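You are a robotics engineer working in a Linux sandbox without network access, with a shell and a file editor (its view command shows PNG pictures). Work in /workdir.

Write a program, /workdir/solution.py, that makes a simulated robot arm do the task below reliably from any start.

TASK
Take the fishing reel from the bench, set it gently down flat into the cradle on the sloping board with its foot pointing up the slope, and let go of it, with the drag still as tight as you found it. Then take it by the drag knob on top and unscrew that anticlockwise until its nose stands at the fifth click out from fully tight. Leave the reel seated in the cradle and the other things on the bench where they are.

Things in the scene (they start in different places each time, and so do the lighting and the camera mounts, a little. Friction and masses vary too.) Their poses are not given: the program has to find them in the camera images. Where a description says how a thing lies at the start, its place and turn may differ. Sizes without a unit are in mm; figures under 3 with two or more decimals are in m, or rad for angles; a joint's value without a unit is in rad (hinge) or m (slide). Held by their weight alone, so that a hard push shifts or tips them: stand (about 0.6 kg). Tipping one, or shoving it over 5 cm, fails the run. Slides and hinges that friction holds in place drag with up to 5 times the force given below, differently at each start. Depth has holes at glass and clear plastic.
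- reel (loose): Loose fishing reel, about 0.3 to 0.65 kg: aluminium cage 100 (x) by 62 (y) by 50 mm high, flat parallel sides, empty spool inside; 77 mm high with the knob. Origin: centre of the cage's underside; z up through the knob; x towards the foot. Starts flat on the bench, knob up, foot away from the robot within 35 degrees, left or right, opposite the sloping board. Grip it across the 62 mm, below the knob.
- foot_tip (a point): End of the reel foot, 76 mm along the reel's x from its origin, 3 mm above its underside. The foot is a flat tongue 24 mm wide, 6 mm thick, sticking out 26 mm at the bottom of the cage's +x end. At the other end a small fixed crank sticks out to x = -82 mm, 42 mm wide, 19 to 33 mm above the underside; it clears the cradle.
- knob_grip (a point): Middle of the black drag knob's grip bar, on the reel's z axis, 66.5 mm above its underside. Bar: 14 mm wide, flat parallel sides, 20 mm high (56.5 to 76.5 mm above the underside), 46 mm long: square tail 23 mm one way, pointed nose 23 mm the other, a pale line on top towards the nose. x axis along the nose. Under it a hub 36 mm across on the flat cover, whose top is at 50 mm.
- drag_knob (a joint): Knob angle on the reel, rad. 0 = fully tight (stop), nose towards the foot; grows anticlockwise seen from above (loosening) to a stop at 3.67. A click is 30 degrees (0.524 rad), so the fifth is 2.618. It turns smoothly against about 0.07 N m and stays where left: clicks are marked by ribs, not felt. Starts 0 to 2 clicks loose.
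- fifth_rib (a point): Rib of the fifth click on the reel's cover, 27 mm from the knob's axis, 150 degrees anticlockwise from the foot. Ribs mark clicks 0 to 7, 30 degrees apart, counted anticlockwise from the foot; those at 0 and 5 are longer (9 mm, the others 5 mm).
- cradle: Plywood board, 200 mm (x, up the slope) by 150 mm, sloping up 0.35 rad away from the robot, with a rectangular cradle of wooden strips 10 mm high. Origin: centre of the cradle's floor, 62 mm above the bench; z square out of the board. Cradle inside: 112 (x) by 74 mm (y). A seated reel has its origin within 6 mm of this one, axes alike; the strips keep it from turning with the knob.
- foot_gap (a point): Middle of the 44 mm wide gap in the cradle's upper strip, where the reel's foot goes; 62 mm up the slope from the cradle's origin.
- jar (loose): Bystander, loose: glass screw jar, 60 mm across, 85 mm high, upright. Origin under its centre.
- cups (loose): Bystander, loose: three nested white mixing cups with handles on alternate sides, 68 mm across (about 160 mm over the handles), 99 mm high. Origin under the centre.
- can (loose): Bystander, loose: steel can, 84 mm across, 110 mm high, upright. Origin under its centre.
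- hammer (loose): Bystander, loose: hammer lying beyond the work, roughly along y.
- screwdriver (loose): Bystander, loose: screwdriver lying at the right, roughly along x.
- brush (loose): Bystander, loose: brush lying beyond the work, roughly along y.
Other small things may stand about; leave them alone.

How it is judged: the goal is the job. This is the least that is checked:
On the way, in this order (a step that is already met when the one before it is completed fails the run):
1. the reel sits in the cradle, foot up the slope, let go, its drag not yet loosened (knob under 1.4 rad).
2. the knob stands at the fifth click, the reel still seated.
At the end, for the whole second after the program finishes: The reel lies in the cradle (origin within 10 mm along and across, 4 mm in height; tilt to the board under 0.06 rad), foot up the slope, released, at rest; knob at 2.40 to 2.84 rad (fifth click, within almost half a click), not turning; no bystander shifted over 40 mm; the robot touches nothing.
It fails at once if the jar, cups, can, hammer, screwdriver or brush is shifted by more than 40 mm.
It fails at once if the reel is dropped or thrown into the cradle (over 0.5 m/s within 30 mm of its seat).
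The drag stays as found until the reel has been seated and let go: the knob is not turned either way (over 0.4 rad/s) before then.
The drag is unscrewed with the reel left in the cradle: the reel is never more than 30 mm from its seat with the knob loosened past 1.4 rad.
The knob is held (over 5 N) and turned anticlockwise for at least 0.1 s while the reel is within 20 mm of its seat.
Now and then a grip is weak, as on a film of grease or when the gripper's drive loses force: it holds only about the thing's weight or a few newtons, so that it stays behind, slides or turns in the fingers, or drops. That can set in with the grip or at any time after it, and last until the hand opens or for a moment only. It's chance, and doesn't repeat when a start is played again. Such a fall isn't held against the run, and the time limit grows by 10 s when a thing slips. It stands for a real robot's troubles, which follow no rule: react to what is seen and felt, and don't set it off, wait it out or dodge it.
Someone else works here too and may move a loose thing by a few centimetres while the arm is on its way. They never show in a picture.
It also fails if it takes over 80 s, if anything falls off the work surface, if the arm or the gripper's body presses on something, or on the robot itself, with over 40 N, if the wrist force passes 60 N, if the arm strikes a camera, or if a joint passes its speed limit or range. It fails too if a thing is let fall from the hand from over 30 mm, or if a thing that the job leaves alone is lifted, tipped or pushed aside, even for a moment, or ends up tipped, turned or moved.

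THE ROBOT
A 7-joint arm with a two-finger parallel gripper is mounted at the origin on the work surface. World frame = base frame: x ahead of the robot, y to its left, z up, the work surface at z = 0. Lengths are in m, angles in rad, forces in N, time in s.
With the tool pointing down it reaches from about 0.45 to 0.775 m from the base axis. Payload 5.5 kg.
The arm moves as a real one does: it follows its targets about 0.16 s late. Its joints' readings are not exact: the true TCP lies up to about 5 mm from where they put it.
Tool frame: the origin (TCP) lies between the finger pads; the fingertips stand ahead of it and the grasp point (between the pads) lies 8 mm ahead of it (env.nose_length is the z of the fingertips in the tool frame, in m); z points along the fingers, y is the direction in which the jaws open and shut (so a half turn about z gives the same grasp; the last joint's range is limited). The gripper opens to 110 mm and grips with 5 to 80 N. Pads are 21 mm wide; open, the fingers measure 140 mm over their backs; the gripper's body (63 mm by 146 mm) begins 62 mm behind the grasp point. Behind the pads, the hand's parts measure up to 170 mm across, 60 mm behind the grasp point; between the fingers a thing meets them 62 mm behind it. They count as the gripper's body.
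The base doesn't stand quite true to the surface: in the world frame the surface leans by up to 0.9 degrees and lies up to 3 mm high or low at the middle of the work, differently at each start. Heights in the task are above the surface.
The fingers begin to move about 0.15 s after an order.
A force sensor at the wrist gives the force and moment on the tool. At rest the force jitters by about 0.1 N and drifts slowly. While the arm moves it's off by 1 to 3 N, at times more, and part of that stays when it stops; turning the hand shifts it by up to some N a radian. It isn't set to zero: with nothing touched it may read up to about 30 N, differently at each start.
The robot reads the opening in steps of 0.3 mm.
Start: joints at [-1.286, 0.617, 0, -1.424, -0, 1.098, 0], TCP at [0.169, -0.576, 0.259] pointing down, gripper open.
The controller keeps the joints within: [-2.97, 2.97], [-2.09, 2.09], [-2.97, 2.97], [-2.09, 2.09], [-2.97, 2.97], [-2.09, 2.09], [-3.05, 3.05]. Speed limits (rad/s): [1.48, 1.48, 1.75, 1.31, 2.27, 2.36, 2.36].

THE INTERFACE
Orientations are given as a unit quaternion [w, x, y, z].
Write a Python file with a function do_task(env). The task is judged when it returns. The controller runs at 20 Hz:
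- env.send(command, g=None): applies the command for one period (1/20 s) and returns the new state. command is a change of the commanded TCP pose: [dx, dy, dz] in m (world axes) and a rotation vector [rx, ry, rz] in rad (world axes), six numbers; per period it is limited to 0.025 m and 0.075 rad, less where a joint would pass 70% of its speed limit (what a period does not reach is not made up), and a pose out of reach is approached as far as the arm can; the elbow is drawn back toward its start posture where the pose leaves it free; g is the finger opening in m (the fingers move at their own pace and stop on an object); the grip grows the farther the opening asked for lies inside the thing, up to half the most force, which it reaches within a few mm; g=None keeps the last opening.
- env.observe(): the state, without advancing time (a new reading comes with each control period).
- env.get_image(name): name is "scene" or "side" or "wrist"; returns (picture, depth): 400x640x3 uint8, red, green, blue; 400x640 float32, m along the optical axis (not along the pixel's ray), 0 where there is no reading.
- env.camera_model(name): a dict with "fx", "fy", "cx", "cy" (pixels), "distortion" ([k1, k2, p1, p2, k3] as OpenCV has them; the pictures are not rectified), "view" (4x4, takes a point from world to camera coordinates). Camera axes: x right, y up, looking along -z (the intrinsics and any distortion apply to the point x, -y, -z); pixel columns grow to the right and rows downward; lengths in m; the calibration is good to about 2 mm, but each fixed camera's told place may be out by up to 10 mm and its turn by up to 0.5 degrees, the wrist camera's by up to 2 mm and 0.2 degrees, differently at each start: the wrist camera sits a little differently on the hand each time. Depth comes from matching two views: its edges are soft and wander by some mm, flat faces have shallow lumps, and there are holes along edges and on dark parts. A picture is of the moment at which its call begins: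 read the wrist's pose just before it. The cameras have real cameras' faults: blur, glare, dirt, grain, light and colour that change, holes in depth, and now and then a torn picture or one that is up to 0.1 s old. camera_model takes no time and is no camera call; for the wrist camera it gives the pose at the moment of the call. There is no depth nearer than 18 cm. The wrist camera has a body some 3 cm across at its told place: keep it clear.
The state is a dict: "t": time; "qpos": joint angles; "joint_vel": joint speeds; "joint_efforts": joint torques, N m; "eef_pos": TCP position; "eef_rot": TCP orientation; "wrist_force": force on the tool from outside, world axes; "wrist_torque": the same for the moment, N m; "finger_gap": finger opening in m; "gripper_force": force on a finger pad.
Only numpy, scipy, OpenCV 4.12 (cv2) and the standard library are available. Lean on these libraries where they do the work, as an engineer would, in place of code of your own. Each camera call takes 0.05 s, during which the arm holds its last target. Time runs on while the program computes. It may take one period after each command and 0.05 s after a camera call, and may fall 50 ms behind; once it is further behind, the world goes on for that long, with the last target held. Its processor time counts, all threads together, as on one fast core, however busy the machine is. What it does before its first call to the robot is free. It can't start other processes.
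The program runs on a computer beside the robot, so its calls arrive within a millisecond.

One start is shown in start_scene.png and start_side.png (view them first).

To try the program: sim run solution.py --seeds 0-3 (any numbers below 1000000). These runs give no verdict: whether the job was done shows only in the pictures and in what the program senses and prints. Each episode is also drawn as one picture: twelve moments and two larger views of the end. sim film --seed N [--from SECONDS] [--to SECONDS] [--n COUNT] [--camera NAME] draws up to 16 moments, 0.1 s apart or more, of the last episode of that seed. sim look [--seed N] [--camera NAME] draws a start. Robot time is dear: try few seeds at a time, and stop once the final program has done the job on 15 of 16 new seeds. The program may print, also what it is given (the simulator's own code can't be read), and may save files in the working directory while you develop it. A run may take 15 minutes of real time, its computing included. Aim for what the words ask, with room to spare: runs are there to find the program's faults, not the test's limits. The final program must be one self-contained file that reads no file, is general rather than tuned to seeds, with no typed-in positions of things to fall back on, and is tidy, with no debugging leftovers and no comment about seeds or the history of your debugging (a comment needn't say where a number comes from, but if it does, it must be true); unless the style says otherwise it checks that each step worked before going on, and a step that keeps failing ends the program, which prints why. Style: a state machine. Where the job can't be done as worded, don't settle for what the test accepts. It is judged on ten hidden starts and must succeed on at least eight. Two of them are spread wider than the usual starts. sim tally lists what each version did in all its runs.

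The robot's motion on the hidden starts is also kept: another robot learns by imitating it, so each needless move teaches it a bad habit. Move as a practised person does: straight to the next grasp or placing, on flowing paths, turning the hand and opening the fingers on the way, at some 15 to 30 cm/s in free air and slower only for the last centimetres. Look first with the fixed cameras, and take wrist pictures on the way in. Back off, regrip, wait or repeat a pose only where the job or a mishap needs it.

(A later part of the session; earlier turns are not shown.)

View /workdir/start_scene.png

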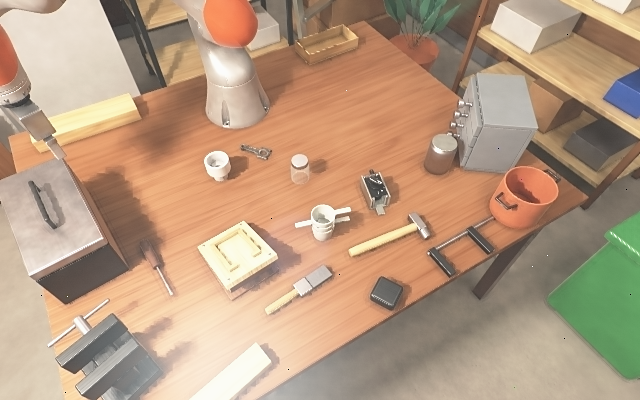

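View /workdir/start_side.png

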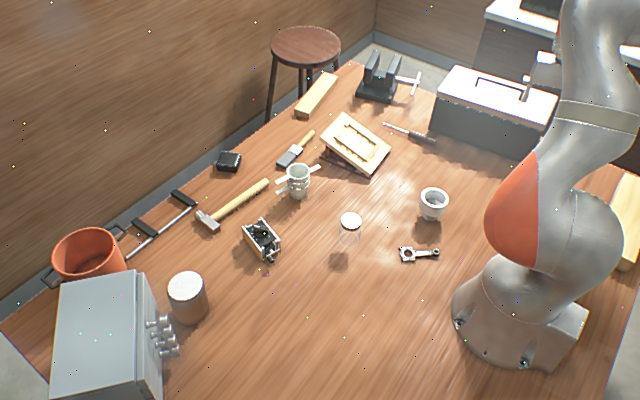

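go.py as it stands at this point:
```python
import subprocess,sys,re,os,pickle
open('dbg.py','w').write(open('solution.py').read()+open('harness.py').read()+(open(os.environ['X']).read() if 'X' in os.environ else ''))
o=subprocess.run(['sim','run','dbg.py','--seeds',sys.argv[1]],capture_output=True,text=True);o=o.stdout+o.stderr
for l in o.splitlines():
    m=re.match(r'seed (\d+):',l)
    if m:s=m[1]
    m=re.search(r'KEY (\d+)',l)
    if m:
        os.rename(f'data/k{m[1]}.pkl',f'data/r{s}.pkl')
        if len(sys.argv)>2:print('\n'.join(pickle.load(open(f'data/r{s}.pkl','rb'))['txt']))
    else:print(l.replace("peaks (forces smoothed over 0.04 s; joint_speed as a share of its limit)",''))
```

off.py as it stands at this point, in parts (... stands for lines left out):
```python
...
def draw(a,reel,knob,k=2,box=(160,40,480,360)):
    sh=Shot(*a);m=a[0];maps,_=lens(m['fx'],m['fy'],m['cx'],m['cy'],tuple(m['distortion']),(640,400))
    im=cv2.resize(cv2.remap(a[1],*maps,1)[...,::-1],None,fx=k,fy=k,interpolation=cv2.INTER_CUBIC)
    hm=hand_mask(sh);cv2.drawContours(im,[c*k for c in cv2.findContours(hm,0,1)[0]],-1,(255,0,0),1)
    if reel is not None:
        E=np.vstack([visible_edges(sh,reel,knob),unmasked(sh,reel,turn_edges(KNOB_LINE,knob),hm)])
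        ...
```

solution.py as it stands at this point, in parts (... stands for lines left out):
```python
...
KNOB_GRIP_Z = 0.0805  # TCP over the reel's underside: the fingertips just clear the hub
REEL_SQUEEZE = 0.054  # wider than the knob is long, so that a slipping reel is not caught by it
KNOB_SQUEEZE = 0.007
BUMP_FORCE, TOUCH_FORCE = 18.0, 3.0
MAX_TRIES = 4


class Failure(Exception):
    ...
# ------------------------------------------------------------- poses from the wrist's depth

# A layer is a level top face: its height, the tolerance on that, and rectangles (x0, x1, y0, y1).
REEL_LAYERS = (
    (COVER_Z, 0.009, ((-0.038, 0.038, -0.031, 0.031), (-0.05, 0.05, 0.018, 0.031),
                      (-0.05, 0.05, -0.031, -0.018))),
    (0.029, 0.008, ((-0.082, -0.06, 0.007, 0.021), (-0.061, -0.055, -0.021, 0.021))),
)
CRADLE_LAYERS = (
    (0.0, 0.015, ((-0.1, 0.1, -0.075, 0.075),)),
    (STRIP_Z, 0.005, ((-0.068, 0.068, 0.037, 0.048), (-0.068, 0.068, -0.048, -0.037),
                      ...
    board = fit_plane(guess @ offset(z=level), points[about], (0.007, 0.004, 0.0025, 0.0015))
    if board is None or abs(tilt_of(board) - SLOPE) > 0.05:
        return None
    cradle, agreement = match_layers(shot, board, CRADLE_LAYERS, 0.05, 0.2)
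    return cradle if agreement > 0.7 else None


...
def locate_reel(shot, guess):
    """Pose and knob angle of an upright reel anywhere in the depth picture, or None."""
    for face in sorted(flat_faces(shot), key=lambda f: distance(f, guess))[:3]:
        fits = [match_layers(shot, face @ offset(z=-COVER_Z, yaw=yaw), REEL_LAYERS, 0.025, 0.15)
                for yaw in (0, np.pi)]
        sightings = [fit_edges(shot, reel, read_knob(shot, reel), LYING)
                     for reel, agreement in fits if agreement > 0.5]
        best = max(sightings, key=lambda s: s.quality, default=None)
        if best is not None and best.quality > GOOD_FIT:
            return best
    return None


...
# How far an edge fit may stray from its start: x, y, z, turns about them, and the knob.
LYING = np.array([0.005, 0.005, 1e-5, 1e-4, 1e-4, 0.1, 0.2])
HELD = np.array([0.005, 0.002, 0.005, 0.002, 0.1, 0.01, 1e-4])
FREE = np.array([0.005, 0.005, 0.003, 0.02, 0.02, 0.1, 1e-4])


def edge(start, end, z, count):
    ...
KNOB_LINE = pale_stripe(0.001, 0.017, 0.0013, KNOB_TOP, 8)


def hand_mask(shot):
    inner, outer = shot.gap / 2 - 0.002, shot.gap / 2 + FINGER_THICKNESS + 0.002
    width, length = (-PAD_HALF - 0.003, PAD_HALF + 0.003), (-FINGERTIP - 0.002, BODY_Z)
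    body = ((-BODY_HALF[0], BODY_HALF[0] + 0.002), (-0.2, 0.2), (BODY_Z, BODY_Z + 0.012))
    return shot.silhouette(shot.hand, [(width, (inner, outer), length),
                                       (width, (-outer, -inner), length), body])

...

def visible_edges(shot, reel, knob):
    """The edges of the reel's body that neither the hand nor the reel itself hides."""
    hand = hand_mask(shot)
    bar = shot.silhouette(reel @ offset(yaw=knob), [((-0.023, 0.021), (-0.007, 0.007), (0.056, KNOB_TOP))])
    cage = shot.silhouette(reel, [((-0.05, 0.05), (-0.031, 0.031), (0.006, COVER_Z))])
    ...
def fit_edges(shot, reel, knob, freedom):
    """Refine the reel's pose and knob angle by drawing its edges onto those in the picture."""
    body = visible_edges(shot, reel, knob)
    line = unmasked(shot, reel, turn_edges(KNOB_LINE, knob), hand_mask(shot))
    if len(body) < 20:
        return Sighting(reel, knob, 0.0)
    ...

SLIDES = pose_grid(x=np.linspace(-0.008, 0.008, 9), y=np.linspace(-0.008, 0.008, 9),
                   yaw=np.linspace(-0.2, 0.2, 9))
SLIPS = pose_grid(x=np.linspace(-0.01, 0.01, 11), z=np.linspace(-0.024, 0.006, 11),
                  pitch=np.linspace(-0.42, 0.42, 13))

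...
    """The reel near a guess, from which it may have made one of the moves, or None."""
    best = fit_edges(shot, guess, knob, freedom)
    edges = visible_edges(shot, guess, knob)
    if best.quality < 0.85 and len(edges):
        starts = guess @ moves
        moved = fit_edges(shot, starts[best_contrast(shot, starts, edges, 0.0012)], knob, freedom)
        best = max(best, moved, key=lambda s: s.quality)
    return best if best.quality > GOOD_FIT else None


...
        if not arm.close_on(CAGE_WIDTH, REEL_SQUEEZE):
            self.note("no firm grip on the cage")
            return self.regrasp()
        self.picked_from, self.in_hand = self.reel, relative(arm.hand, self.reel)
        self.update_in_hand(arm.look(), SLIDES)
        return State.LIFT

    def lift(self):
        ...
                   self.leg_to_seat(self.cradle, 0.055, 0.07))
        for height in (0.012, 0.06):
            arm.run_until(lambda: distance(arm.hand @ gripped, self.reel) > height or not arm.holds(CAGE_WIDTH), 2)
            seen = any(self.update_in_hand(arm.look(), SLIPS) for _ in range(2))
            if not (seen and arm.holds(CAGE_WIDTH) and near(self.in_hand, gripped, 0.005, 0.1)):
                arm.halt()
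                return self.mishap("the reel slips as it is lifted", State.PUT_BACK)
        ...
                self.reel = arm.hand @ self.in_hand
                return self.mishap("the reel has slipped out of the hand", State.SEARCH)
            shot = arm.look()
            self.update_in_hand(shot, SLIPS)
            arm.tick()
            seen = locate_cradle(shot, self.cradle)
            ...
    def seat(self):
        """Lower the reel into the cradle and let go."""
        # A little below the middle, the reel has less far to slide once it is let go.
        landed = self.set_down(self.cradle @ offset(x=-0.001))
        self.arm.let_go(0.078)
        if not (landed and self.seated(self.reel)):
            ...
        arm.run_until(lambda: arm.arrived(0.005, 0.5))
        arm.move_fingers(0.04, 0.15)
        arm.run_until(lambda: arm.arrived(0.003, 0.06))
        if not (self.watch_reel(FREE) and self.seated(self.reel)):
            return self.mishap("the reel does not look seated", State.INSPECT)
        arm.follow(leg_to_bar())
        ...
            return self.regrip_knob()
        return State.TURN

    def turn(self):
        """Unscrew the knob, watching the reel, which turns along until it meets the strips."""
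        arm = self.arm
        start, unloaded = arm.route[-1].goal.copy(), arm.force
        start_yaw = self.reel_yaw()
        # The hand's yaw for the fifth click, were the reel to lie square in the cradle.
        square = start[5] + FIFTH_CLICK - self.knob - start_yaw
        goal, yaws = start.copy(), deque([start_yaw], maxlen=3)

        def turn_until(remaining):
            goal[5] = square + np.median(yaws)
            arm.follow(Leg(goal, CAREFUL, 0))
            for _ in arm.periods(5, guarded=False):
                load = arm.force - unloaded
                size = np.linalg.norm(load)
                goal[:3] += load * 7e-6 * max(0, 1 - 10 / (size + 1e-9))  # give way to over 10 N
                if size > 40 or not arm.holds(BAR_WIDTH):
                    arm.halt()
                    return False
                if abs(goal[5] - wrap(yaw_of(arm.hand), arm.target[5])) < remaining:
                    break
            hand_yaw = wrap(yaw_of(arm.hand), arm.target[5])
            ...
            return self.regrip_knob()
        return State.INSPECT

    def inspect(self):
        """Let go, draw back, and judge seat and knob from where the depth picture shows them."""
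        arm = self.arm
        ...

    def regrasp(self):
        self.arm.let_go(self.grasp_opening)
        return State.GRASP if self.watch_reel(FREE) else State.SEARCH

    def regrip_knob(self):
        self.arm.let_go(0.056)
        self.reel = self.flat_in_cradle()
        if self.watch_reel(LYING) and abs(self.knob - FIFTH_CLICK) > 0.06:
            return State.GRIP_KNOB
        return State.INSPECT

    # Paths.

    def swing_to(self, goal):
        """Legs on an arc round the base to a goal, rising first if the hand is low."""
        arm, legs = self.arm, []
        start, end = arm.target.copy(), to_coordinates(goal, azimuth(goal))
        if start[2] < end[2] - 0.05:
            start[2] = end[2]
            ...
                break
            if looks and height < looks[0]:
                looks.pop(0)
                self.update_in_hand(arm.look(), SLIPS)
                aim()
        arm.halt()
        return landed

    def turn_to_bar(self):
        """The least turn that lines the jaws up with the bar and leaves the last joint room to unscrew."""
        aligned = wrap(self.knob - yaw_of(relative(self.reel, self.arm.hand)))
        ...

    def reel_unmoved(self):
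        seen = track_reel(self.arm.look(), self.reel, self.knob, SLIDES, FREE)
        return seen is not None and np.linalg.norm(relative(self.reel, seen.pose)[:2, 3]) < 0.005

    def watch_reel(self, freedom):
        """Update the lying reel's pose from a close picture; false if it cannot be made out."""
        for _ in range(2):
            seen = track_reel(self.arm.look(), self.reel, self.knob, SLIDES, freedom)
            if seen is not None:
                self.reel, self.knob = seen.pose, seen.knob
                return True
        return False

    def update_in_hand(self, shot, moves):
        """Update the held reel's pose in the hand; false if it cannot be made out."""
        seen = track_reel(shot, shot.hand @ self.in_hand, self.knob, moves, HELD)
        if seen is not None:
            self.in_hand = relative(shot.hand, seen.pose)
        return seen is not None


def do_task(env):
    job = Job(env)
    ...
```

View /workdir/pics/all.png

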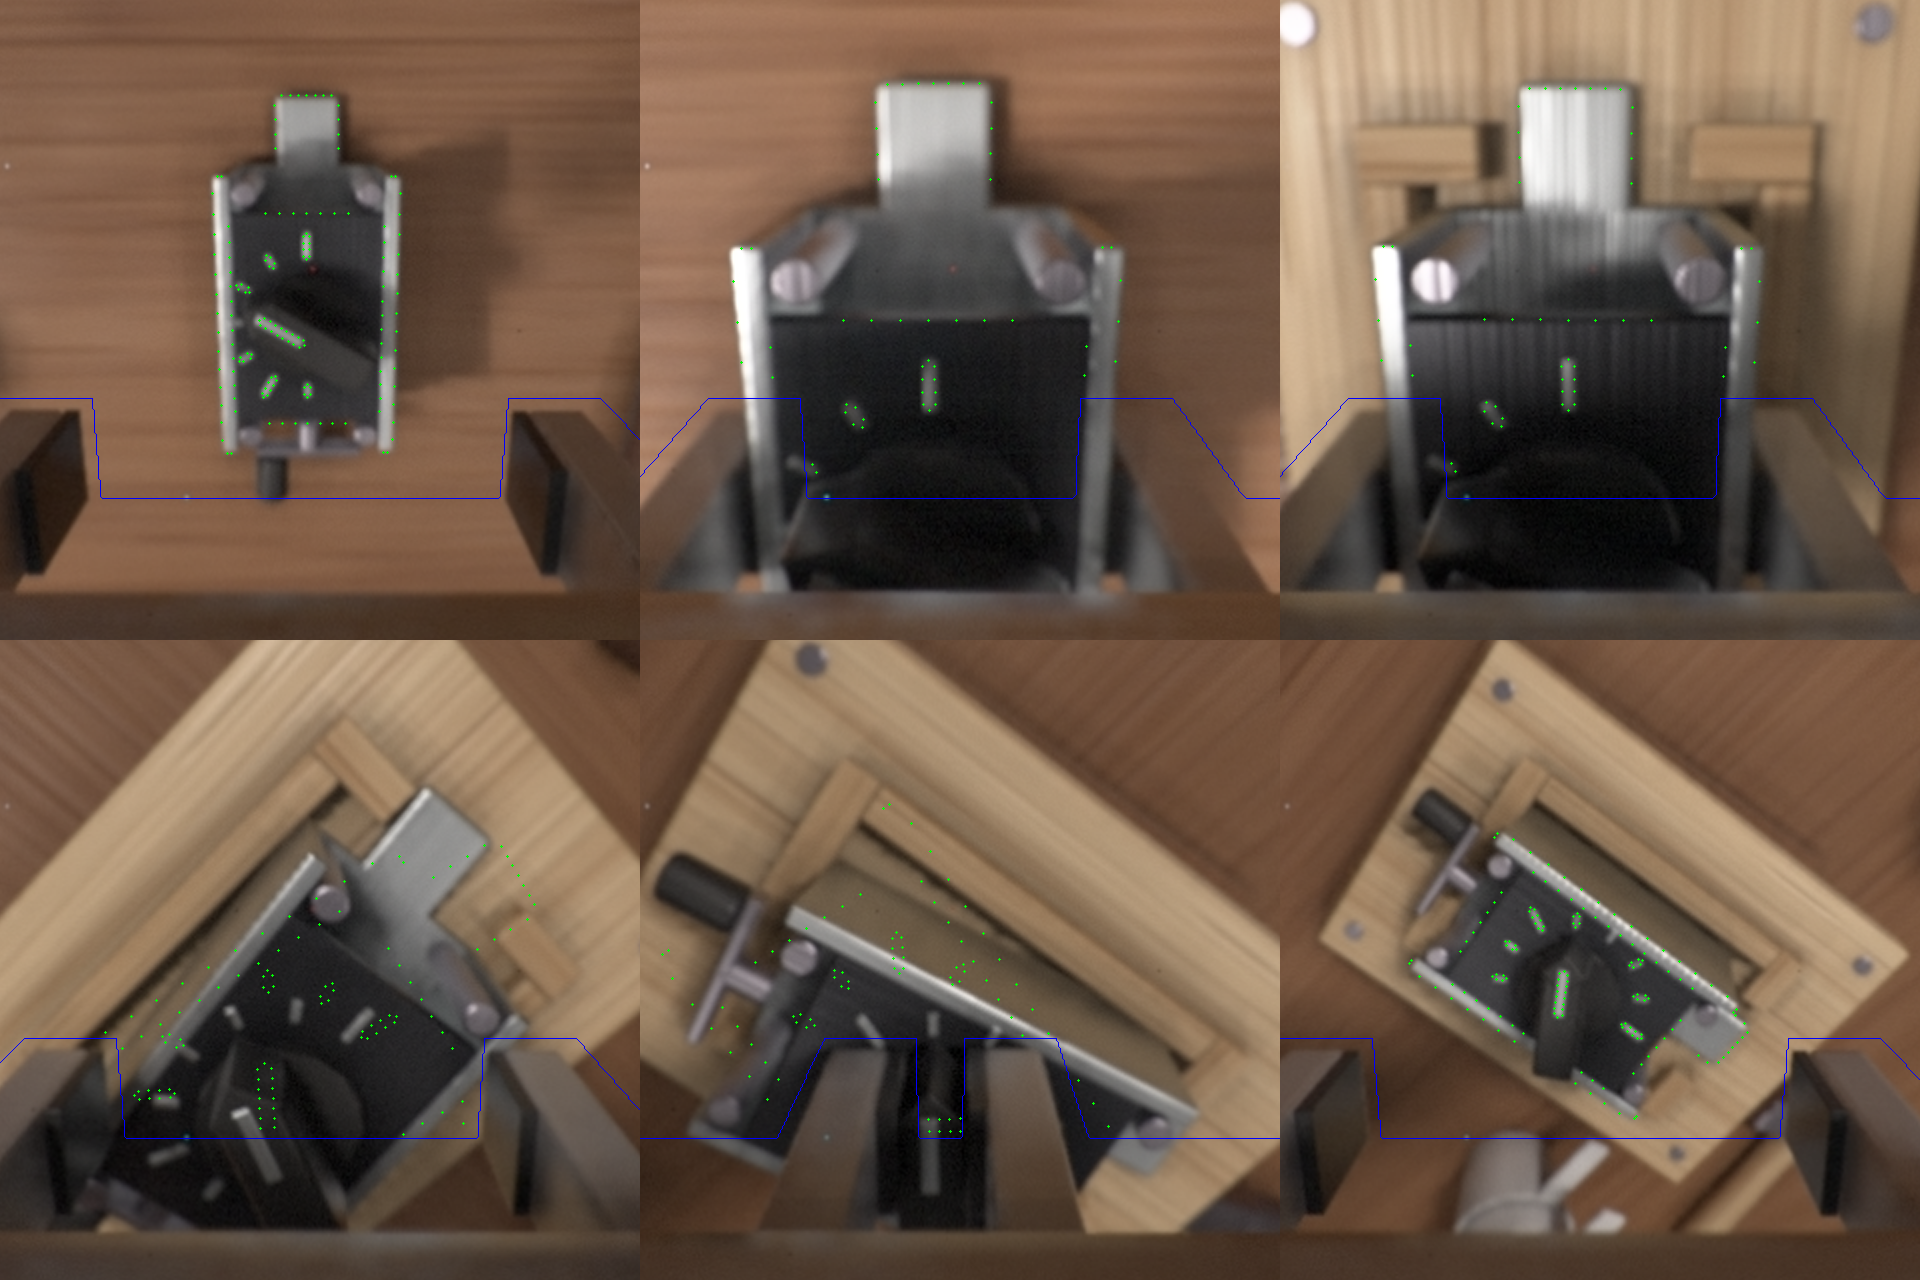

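```bash
cd /workdir; cat > ed.py <<'E'
def edit(*pairs):
    s=open('solution.py').read()
    for p in pairs:
        assert s.count(p[0])==1,(s.count(p[0]),p[0])
        if len(p)==2:s=s.replace(*p)
        else:
            i=s.index(p[0]);j=s.index(p[1],i);s=s[:i]+p[2]+s[j:]
    open('solution.py','w').write(s)
E
cat > e1.py <<'E'
from ed import edit
edit(
('REEL_LAYERS = (','CRADLE_LAYERS = (','''REEL_LAYERS = (
    (COVER_Z, 0.009, ((-0.038, 0.038, -0.031, 0.031), (-0.05, 0.05, 0.018, 0.031),
                      (-0.05, 0.05, -0.031, -0.018))),
)
'''),
('''    cradle, agreement = match_layers(shot, board, CRADLE_LAYERS, 0.05, 0.2)
''','''    uphill = board @ offset(yaw=np.arctan2(board[2, 1], board[2, 0]))
    cradle, agreement = match_layers(shot, uphill, CRADLE_LAYERS, 0.05, 0.1)
'''),
('        fits = [match_layers(','            return best\n','''        reel, agreement = match_layers(shot, face @ offset(z=-COVER_Z), REEL_LAYERS, 0.025, 0.15)
        if agreement < 0.5:
            continue
        either_way = reel, reel @ offset(yaw=np.pi)
        best = max((fit_edges(shot, r, read_knob(shot, r), LYING) for r in either_way), key=lambda s: s.quality)
        if best.quality > GOOD_FIT:
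'''),
('def hand_mask(shot):','    return shot.silhouette(shot.hand','''def hand_mask(shot, reel):
    """Pixels covered by those parts of the hand that are above the reel's cover."""
    inner, outer = shot.gap / 2 - 0.002, shot.gap / 2 + FINGER_THICKNESS + 0.002
    lowest = max(-FINGERTIP - 0.002, relative(shot.hand, reel)[2, 3] + COVER_Z)
    width, length = (-PAD_HALF - 0.002, PAD_HALF + 0.002), (lowest, BODY_Z)
    body = ((-0.024, 0.024), (-0.2, 0.2), (BODY_Z,))
'''),
('hand = hand_mask(shot)','hand = hand_mask(shot, reel)'),
('hand_mask(shot))','hand_mask(shot, reel))'),
('SLIPS = pose_grid','''TWISTS = pose_grid(x=np.linspace(-0.003, 0.003, 5), y=np.linspace(-0.003, 0.003, 5),
                   yaw=np.linspace(-0.2, 0.6, 27))
SLIPS = pose_grid'''),
('if best.quality < 0.85 and','if best.quality < 0.8 and'),
('BUMP_FORCE, TOUCH_FORCE = 18.0, 3.0\n','''BUMP_FORCE, TOUCH_FORCE = 18.0, 3.0
HOLD_DOWN_FORCE = 14.0  # keeps the light stand from turning along with the knob
'''),
('''        self.picked_from, self.in_hand = self.reel, relative(arm.hand, self.reel)
        self.update_in_hand(arm.look(), SLIDES)
''','''        self.watch_reel(SLIDES, LYING)
        self.picked_from, self.in_hand = self.reel, relative(arm.hand, self.reel)
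'''),
('any(self.update_in_hand(arm.look(), SLIPS)','any(self.update_in_hand(arm.look())'),
('self.update_in_hand(shot, SLIPS)','self.update_in_hand(shot)'),
('self.update_in_hand(arm.look(), SLIPS)','self.update_in_hand(arm.look())'),
('gripped, 0.005, 0.1)','gripped, 0.007, 0.1)'),
('offset(x=-0.001)','offset(x=-0.0025)'),
('if not (self.watch_reel(FREE) and','if not (self.watch_reel(SLIDES, FREE) and'),
('if self.watch_reel(FREE) else','if self.watch_reel(SLIDES, FREE) else'),
('self.watch_reel(LYING)','self.watch_reel(SLIDES, LYING)'),
('def watch_reel(self, freedom)','def watch_reel(self, moves, freedom)'),
('self.knob, SLIDES, freedom)','self.knob, moves, freedom)'),
('    def update_in_hand(','        return seen is not None\n\n\ndef do_task','''    def update_in_hand(self, shot):
        """Update the held reel's pose in the hand if it has slipped; false if it cannot be made out."""
        expected = shot.hand @ self.in_hand
        seen = track_reel(shot, expected, self.knob, SLIPS, HELD)
        if seen is not None and not near(seen.pose, expected, 0.0035, 0.05):
            self.in_hand = relative(shot.hand, seen.pose)
'''),
('    def turn(self):','    def inspect(self):','''    def turn(self):
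        """Unscrew the knob, watching the reel, which may turn along until it meets the strips."""
        arm = self.arm
        goal, unloaded = arm.route[-1].goal.copy(), np.median(arm.forces, axis=0)
        # The hand's yaw for the fifth click, were the reel to lie square in the cradle.
        square = goal[5] + FIFTH_CLICK - self.knob - self.reel_yaw()
        for remaining in (0.8, 0.25, 0.015, 0.015):
            goal[5] = square + self.reel_yaw()
            if not self.press_and_turn(goal, remaining, unloaded):
                self.note("the knob slips or jams in the fingers")
                return self.regrip_knob()
            turned = FIFTH_CLICK + wrap(yaw_of(arm.hand), arm.target[5]) - square
            self.knob = turned - self.reel_yaw()
            self.watch_reel(TWISTS, TURNING)
            self.knob = turned - self.reel_yaw()
            if abs(self.knob - FIFTH_CLICK) < 0.06 and remaining < 0.06:
                break
        return State.INSPECT

'''),
('    def turn_to_bar(self):','''    def press_and_turn(self, goal, remaining, unloaded):
        """Turn until the goal's yaw is that near; false if the knob slips or jams.

        The goal's position is adjusted all the while, to press down evenly and give way sideways.
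        """
        arm, up = self.arm, self.cradle[:3, 2]
        floor = (self.flat_in_cradle() @ offset(z=KNOB_GRIP_Z - 0.005))[2, 3]
        arm.follow(Leg(goal, DESCEND, 0))
        for _ in arm.periods(5, guarded=False):
            load = arm.force - unloaded
            sideways = load - (load @ up) * up
            goal[:3] += 6e-6 * sideways * max(0, 1 - 12 / (np.linalg.norm(sideways) + 1e-9))
            goal[2] = max(floor, goal[2] + 7e-6 * (load @ up - HOLD_DOWN_FORCE))
            if np.linalg.norm(load) > 42 or not arm.holds(BAR_WIDTH):
                break
            if abs(goal[5] - wrap(yaw_of(arm.hand), arm.target[5])) < remaining:
                return True
        arm.halt()
        return False

    def turn_to_bar(self):'''),
('    def regrip_knob(self):','    # Paths.','''    def regrip_knob(self):
        self.arm.let_go(0.056)
        self.arm.run_until(lambda: self.arm.gap > 0.05, 1)
        self.reel = self.flat_in_cradle()
        if not self.watch_reel(SLIDES, TURNING):
            return State.INSPECT
        # The bar is still roughly in line with the jaws, and has only been turned forwards.
        jaws = yaw_of(relative(self.reel, self.arm.hand))
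        self.knob = (jaws - self.knob + 0.25) % np.pi + self.knob - 0.25
        self.watch_reel(SLIDES, LYING)
        return State.GRIP_KNOB

'''),
('FREE = np.array([0.005, 0.005, 0.003, 0.02, 0.02, 0.1, 1e-4])\n','''FREE = np.array([0.005, 0.005, 0.001, 0.01, 0.01, 0.1, 1e-4])
TURNING = np.array([0.003, 0.003, 1e-5, 1e-4, 1e-4, 0.1, 1e-4])
'''),
)
E
python3 e1.py; sed -i 's/hm=hand_mask(sh)/hm=hand_mask(sh,reel)/' off.py; python3 go.py 5 v
```

```text
seed 5: ran (16.22 s, 0.12 s of it while the program computed)
  : {'wrist_N': 24.4, 'joint_speed': 0.62}
  printed:
     14.8 s  done: the reel is seated and its knob stands at 2.59 rad
0.00 survey q=[-1.29  0.62  0.   -1.42  0.    1.1  -0.  ] F=[ 1.3 -6.9 -1.4]
0.05 approach q=[-1.29  0.62 -0.   -1.42 -0.    1.1   0.  ] F=[ 1.  -6.9 -1.2] [556.0, -244.0, 0.0, -0.0, 0.0, 8.6] [521.0, 204.0, 62.0, -7.8, -18.5, -22.9]
   2.36 #2 locate_reel ('w', [557.0, -242.1, -1.1, 0.9, -0.3, 0.2], 1.03, 0.94) 47ms
   2.56 #3 locate_reel ('w', [556.7, -242.3, -1.3, 0.8, -0.4, -0.3], 1.03, 0.92) 43ms
2.61 grasp q=[-0.58  0.72  0.24 -1.45 -0.19  1.   -0.41] F=[ -0.7 -11.   -0.6] [0.0, 0.0, 41.0, -0.0, 0.0, 0.0] 0.09
   3.21 #4 track_reel ('w', [555.7, -242.5, -2.8, 0.6, 0.0, -0.3], 1.03, 0.94) 12ms
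   4.31 #5 track_reel ('w', [556.9, -241.2, -1.3, 0.8, -0.4, -0.7], 1.03, 0.69) 18ms
4.31 lift q=[-0.49  0.96  0.1  -1.47 -0.1   0.72 -0.34] F=[ -1.5 -11.2  -0.5]
   4.66 #6 track_reel ('hand', [-1.2, 1.0, -41.6, 0.0, 1.2, -0.2], 1.03, 0.82) 8ms
   4.91 #7 track_reel ('hand', [-1.3, 1.1, -41.3, -0.0, 1.3, -0.4], 1.03, 0.8) 32ms
4.91 carry q=[-0.48  0.84  0.1  -1.47 -0.07  0.83 -0.36] F=[-1.5 -9.4 -7.4]
   7.01 #8 track_reel ('hand', [-1.9, 1.1, -40.2, -0.0, 2.4, -0.7], 1.03, 0.66) 23ms
   7.11 #8 locate_cradle [518.3, 206.0, 66.3, -4.1, -19.0, -15.7] 43ms
   7.21 #9 track_reel ('hand', [-1.7, 1.1, -40.5, -0.0, 2.1, -0.8], 1.03, 0.68) 24ms
   7.31 #9 locate_cradle [518.7, 206.9, 65.8, -4.2, -19.2, -15.9] 42ms
7.31 seat q=[ 0.73  0.52 -0.21 -1.91 -0.33  0.54  1.19] F=[-3.3 -8.5 -7.5]
   7.71 #10 track_reel ('hand', [-1.7, 1.0, -40.6, -0.0, 2.0, -0.6], 1.03, 0.68) 28ms
   8.01 #11 track_reel ('hand', [-1.6, 1.0, -40.7, -0.0, 2.0, -0.5], 1.03, 0.68) 28ms
9.86 grip_knob q=[ 0.67  0.68 -0.21 -1.91 -0.31  0.32  1.08] F=[-2.8 -9.  -2.8] [-2.6, -0.1, -0.0, -0.0, 0.0, -0.0]
   11.26 #12 track_reel ('crad', [-9.0, -0.4, -1.5, -0.2, 0.7, -0.2], 1.03, 0.87) 24ms
11.86 turn q=[ 0.56  0.58 -0.03 -1.95 -0.55  0.42  0.27] F=[ -4.4 -13.4   7.3]
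   12.76 #13 track_reel ('crad', [-10.4, -0.2, -1.5, -0.2, 0.7, -0.3], 1.84, 0.92) 8ms
   13.26 #14 track_reel ('crad', [-10.3, -0.9, -1.5, -0.2, 0.7, -0.4], 2.39, 0.89) 8ms
   13.66 #15 track_reel ('crad', [-10.1, -1.1, -1.5, -0.2, 0.7, -0.4], 2.6, 0.93) 8ms
13.66 inspect q=[ 0.34  0.59  0.24 -1.95 -0.83  0.5  -1.08] F=[  5.2 -13.9   7.9]
   14.81 #16 locate_reel ('crad', [-9.6, -0.3, 0.7, 0.0, -0.5, -0.4], 2.59, 0.86) 105ms
   14.81 #16 locate_cradle [513.5, 206.8, 65.0, -4.4, -19.5, -15.7] 40ms
seed 5 drawn, picture: /workdir/pics/film_12_5.png
1 run
```

View /workdir/pics/film_12_5.png

```bash
cd /workdir; cat > lg.py <<'E'
from off import *
import sys
L=pickle.load(open(f'data/r{sys.argv[1]}.pkl','rb'));a,b=map(float,sys.argv[2:4]);dt=float(sys.argv[4]) if len(sys.argv)>4 else .09
C=([x[3] for x in L['fits'] if x[0]=='locate_cradle' and x[3] is not None][:2] or [np.eye(4)])[-1];t=-1
for n,s in L['log']:
    if a<=s['t']<=b and s['t']>t+dt:
        t=s['t'];H=pose(s['eef_pos'],Rotation.from_quat(np.roll(s['eef_rot'],-1)).as_matrix()@HALF_TURN)
        print(f'{t:.2f}',n,f(relative(C,H)),(s['wrist_force']@C[:3,:3]).round(1),(s['wrist_torque']@C[:3,2]).round(2),round(s['finger_gap']*1e3,1),round(s['gripper_force']))
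E
python3 lg.py 5 7.5 14.5
```

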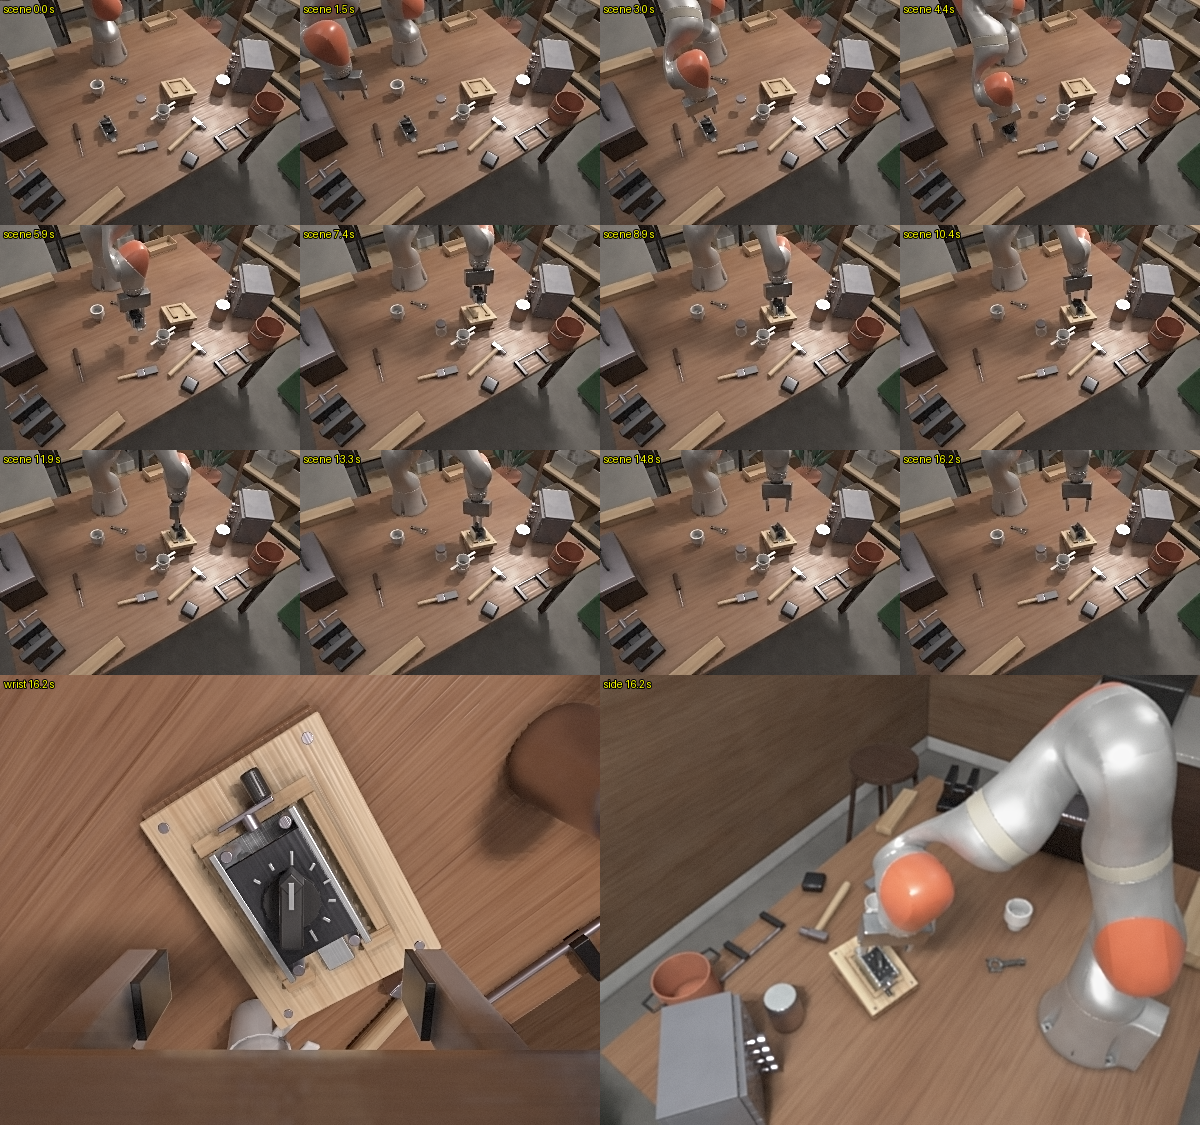

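```text
7.51 seat [0.7, -0.4, 106.8, -1.9, 0.0, -2.7] [-2.4 -8.9 -5.5] -0.27 61.8 40
7.61 seat [-0.6, -0.7, 95.9, -1.1, 0.0, -1.4] [ -2.6 -10.3  -6.5] -0.28 61.8 40
7.71 seat [-1.4, -1.0, 85.4, -0.7, 0.0, -0.7] [ -2.7 -10.1  -6.4] -0.29 61.8 40
7.81 seat [-2.0, -1.1, 76.2, -0.5, 0.0, -0.3] [-3.1 -9.6 -7. ] -0.3 61.8 40
7.91 seat [-2.2, -1.1, 68.8, -0.3, 0.0, -0.0] [-1.9 -9.9 -6. ] -0.29 61.8 40
8.01 seat [-2.5, -1.1, 60.9, -0.1, 0.0, 0.2] [-2.5 -9.2 -7.3] -0.29 61.8 40
8.11 seat [-2.8, -1.2, 56.0, -0.1, 0.0, 0.4] [-2.6 -9.5 -7.1] -0.27 61.8 40
8.21 seat [-2.8, -1.2, 53.7, -0.0, 0.0, 0.4] [-2.7 -9.8 -6. ] -0.29 61.8 40
8.31 seat [-2.8, -1.2, 52.0, -0.0, 0.0, 0.5] [-2.7 -9.6 -6.3] -0.27 61.8 40
8.41 seat [-2.8, -1.2, 50.4, -0.0, 0.0, 0.5] [-2.6 -9.4 -6.7] -0.26 61.8 40
8.51 seat [-2.8, -1.2, 48.7, -0.0, 0.0, 0.5] [-2.7 -9.5 -6.3] -0.28 61.8 40
8.61 seat [-2.8, -1.2, 47.1, -0.0, 0.0, 0.5] [-2.5 -9.4 -6. ] -0.26 61.8 40
8.71 seat [-2.8, -1.2, 45.6, -0.0, 0.0, 0.5] [-2.2 -9.6 -6.4] -0.26 61.8 40
8.81 seat [-2.8, -1.2, 44.5, -0.0, 0.0, 0.5] [-2.7 -9.6 -6.1] -0.28 61.8 40
8.91 seat [-2.8, -1.2, 43.9, -0.0, 0.0, 0.5] [ -2.9 -10.   -6.2] -0.28 61.8 40
9.01 seat [-2.8, -1.2, 43.4, -0.0, 0.0, 0.5] [-2.9 -9.8 -6.3] -0.29 61.8 40
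9.11 seat [-2.8, -1.2, 43.0, -0.0, 0.0, 0.5] [-2.8 -9.3 -5.9] -0.28 61.8 40
9.21 seat [-2.8, -1.2, 42.6, -0.0, 0.0, 0.5] [-2.5 -9.4 -5.9] -0.26 61.8 40
9.31 seat [-2.8, -1.2, 42.2, -0.0, 0.0, 0.5] [-2.7 -9.6 -5.6] -0.25 61.8 40
9.41 seat [-2.8, -1.2, 41.8, -0.0, 0.0, 0.5] [-2.6 -9.8 -6. ] -0.27 61.8 40
9.51 seat [-2.8, -1.2, 41.4, -0.0, 0.0, 0.5] [-2.6 -9.9 -5.9] -0.29 61.8 40
9.61 seat [-2.8, -1.2, 41.0, -0.0, 0.0, 0.5] [ -2.7 -10.9   2.5] -0.29 61.8 40
9.71 seat [-2.7, -1.2, 40.8, -0.0, 0.0, 0.5] [ -1.8 -10.4  -0.1] -0.26 61.8 40
9.81 seat [-2.8, -1.2, 40.9, -0.0, 0.0, 0.5] [-1.3 -9.3 -2. ] -0.27 66.4 0
9.91 grip_knob [-2.8, -1.2, 41.0, -0.0, 0.0, 0.5] [-1.1 -9.3 -2.8] -0.25 76.2 0
10.01 grip_knob [-2.8, -1.3, 43.1, -0.0, 0.0, 0.5] [-1.3 -9.7 -4.1] -0.27 77.8 0
10.11 grip_knob [-2.8, -1.3, 51.6, -0.0, 0.0, 0.5] [-0.8 -9.3 -3.4] -0.28 77.8 0
10.21 grip_knob [-2.7, -1.1, 63.6, -0.0, 0.0, 0.5] [-1.3 -9.7 -2. ] -0.28 78.2 0
10.31 grip_knob [-2.7, -1.0, 74.1, -0.0, 0.0, 1.1] [-1.5 -9.4 -1.5] -0.28 78.2 0
10.41 grip_knob [-2.7, -1.0, 80.9, -0.0, 0.0, 3.7] [-1.8 -9.6 -1.3] -0.31 78.2 0
10.51 grip_knob [-2.8, -0.9, 83.8, -0.0, 0.0, 8.7] [ -1.7 -10.1  -1.7] -0.34 78.2 0
10.61 grip_knob [-2.8, -0.9, 84.2, -0.0, 0.0, 15.2] [ -1.7 -10.2  -2.5] -0.35 78.2 0
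10.71 grip_knob [-2.8, -0.8, 83.8, -0.0, 0.0, 22.1] [ -1.3 -10.7  -2.3] -0.4 78.2 0
10.81 grip_knob [-2.8, -0.7, 83.2, -0.0, 0.0, 29.2] [ -0.6 -10.7  -3.3] -0.44 78.2 0
10.91 grip_knob [-2.8, -0.6, 82.6, -0.0, 0.0, 36.4] [ -1.3 -12.   -2.3] -0.46 78.2 0
11.01 grip_knob [-2.7, -0.5, 81.9, -0.0, 0.0, 43.3] [ -0.2 -12.1  -2.3] -0.5 78.2 0
11.11 grip_knob [-2.7, -0.4, 81.4, -0.0, 0.0, 49.2] [  0.1 -11.7  -2.6] -0.48 67.0 0
11.21 grip_knob [-2.7, -0.3, 80.9, -0.0, 0.0, 53.8] [  0.5 -12.6  -2.9] -0.52 52.3 0
11.36 grip_knob [-2.6, -0.2, 80.6, 0.0, -0.0, 57.4] [  0.8 -12.3  -2.9] -0.5 40.5 0
11.46 grip_knob [-4.2, -0.2, 80.5, 0.0, -0.0, 58.2] [  0.5 -12.8  -2.2] -0.51 40.2 0
11.56 grip_knob [-6.7, -0.3, 80.5, -0.0, 0.0, 58.4] [  0.2 -12.5  -2.5] -0.51 39.9 0
11.66 grip_knob [-8.1, -0.3, 80.5, -0.0, 0.0, 58.5] [  0.3 -12.6  -2.1] -0.5 32.4 0
11.76 grip_knob [-8.7, -0.3, 80.5, -0.0, 0.0, 58.5] [  0.1 -12.7  -2.3] -0.5 22.9 0
11.86 grip_knob [-8.5, -0.3, 80.6, 0.0, -0.0, 58.5] [  2.  -13.9   7.3] -0.37 13.7 40
11.96 turn [-8.6, -0.3, 80.6, 0.0, -0.0, 58.7] [  4.  -13.    3.7] -0.48 13.7 40
12.06 turn [-8.7, -0.2, 80.7, 0.0, -0.0, 60.2] [  4.6 -12.5   3.8] -0.74 13.7 40
12.16 turn [-8.7, -0.2, 80.7, 0.0, -0.0, 64.0] [  5.3 -13.3   6. ] -0.75 13.7 40
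12.26 turn [-8.6, -0.2, 80.7, 0.0, -0.0, 69.9] [  5.7 -13.1   8.2] -0.76 13.7 40
12.36 turn [-8.6, -0.2, 80.7, 0.0, -0.0, 76.7] [  6.  -13.5  10.1] -0.73 13.7 40
12.46 turn [-8.6, -0.2, 80.7, 0.0, -0.0, 83.7] [  6.4 -14.2  12.7] -0.72 13.7 40
12.56 turn [-8.6, -0.2, 80.7, 0.0, -0.0, 90.9] [  6.2 -14.8  14.7] -0.7 13.7 40
12.66 turn [-8.6, -0.2, 80.7, 0.0, -0.0, 98.0] [  7.4 -15.5  17.1] -0.69 13.7 40
12.76 turn [-8.6, -0.2, 80.7, 0.0, -0.0, 105.2] [  8.  -15.   19.4] -0.66 13.7 40
12.86 turn [-8.6, -0.2, 80.7, 0.0, -0.0, 111.6] [  8.1 -15.8  20. ] -0.61 13.7 40
12.96 turn [-8.5, -0.3, 80.7, 0.0, -0.0, 117.0] [  8.9 -16.7  20.7] -0.62 13.7 40
13.06 turn [-8.5, -0.2, 80.7, 0.0, -0.1, 123.4] [  8.9 -15.5  21.1] -0.56 13.7 40
13.16 turn [-8.5, -0.3, 80.8, 0.0, -0.1, 130.3] [  8.8 -14.7  18.4] -0.51 13.7 40
13.26 turn [-8.5, -0.3, 80.8, 0.0, -0.1, 136.8] [  9.2 -14.2  15.7] -0.46 13.7 40
13.36 turn [-8.5, -0.3, 80.9, 0.0, -0.0, 141.8] [ 10.  -13.3  12.2] -0.44 13.7 40
13.46 turn [-8.4, -0.3, 80.9, 0.0, -0.0, 145.1] [ 10.5 -12.5   8.6] -0.4 13.7 40
13.56 turn [-8.5, -0.3, 80.9, 0.0, -0.0, 147.6] [ 10.7 -11.8   5.1] -0.39 13.7 40
13.66 turn [-8.5, -0.3, 80.9, 0.0, -0.0, 148.8] [ 11.  -11.8   4.7] -0.4 13.7 40
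13.76 inspect [-8.4, -0.3, 80.9, 0.0, -0.0, 149.3] [ 11.  -12.2   6. ] -0.39 13.7 40
13.86 inspect [-8.5, -0.3, 80.9, 0.0, -0.0, 149.4] [ 10.5 -12.3   7.9] -0.39 13.7 40
13.96 inspect [-8.9, -0.3, 80.6, 0.0, -0.0, 149.5] [  5.5 -11.1  -2.4] -0.17 24.9 0
14.06 inspect [-9.0, -0.4, 81.1, -0.0, 0.0, 149.6] [  5.5 -11.5  -3.8] -0.17 39.2 0
14.16 inspect [-9.0, -0.5, 86.1, -0.0, 0.0, 149.6] [  4.8 -11.4  -4.4] -0.16 54.3 0
14.26 inspect [-8.9, -0.5, 99.5, -0.0, 0.0, 149.6] [  5.4 -11.1  -5.3] -0.18 69.3 0
14.36 inspect [-8.6, -0.3, 119.6, -0.0, -0.0, 149.5] [  5.8 -11.2  -2.7] -0.19 84.4 0
14.46 inspect [-8.4, -0.2, 139.8, -0.0, -0.0, 149.5] [  5.8 -11.3  -1.6] -0.19 89.3 0
```

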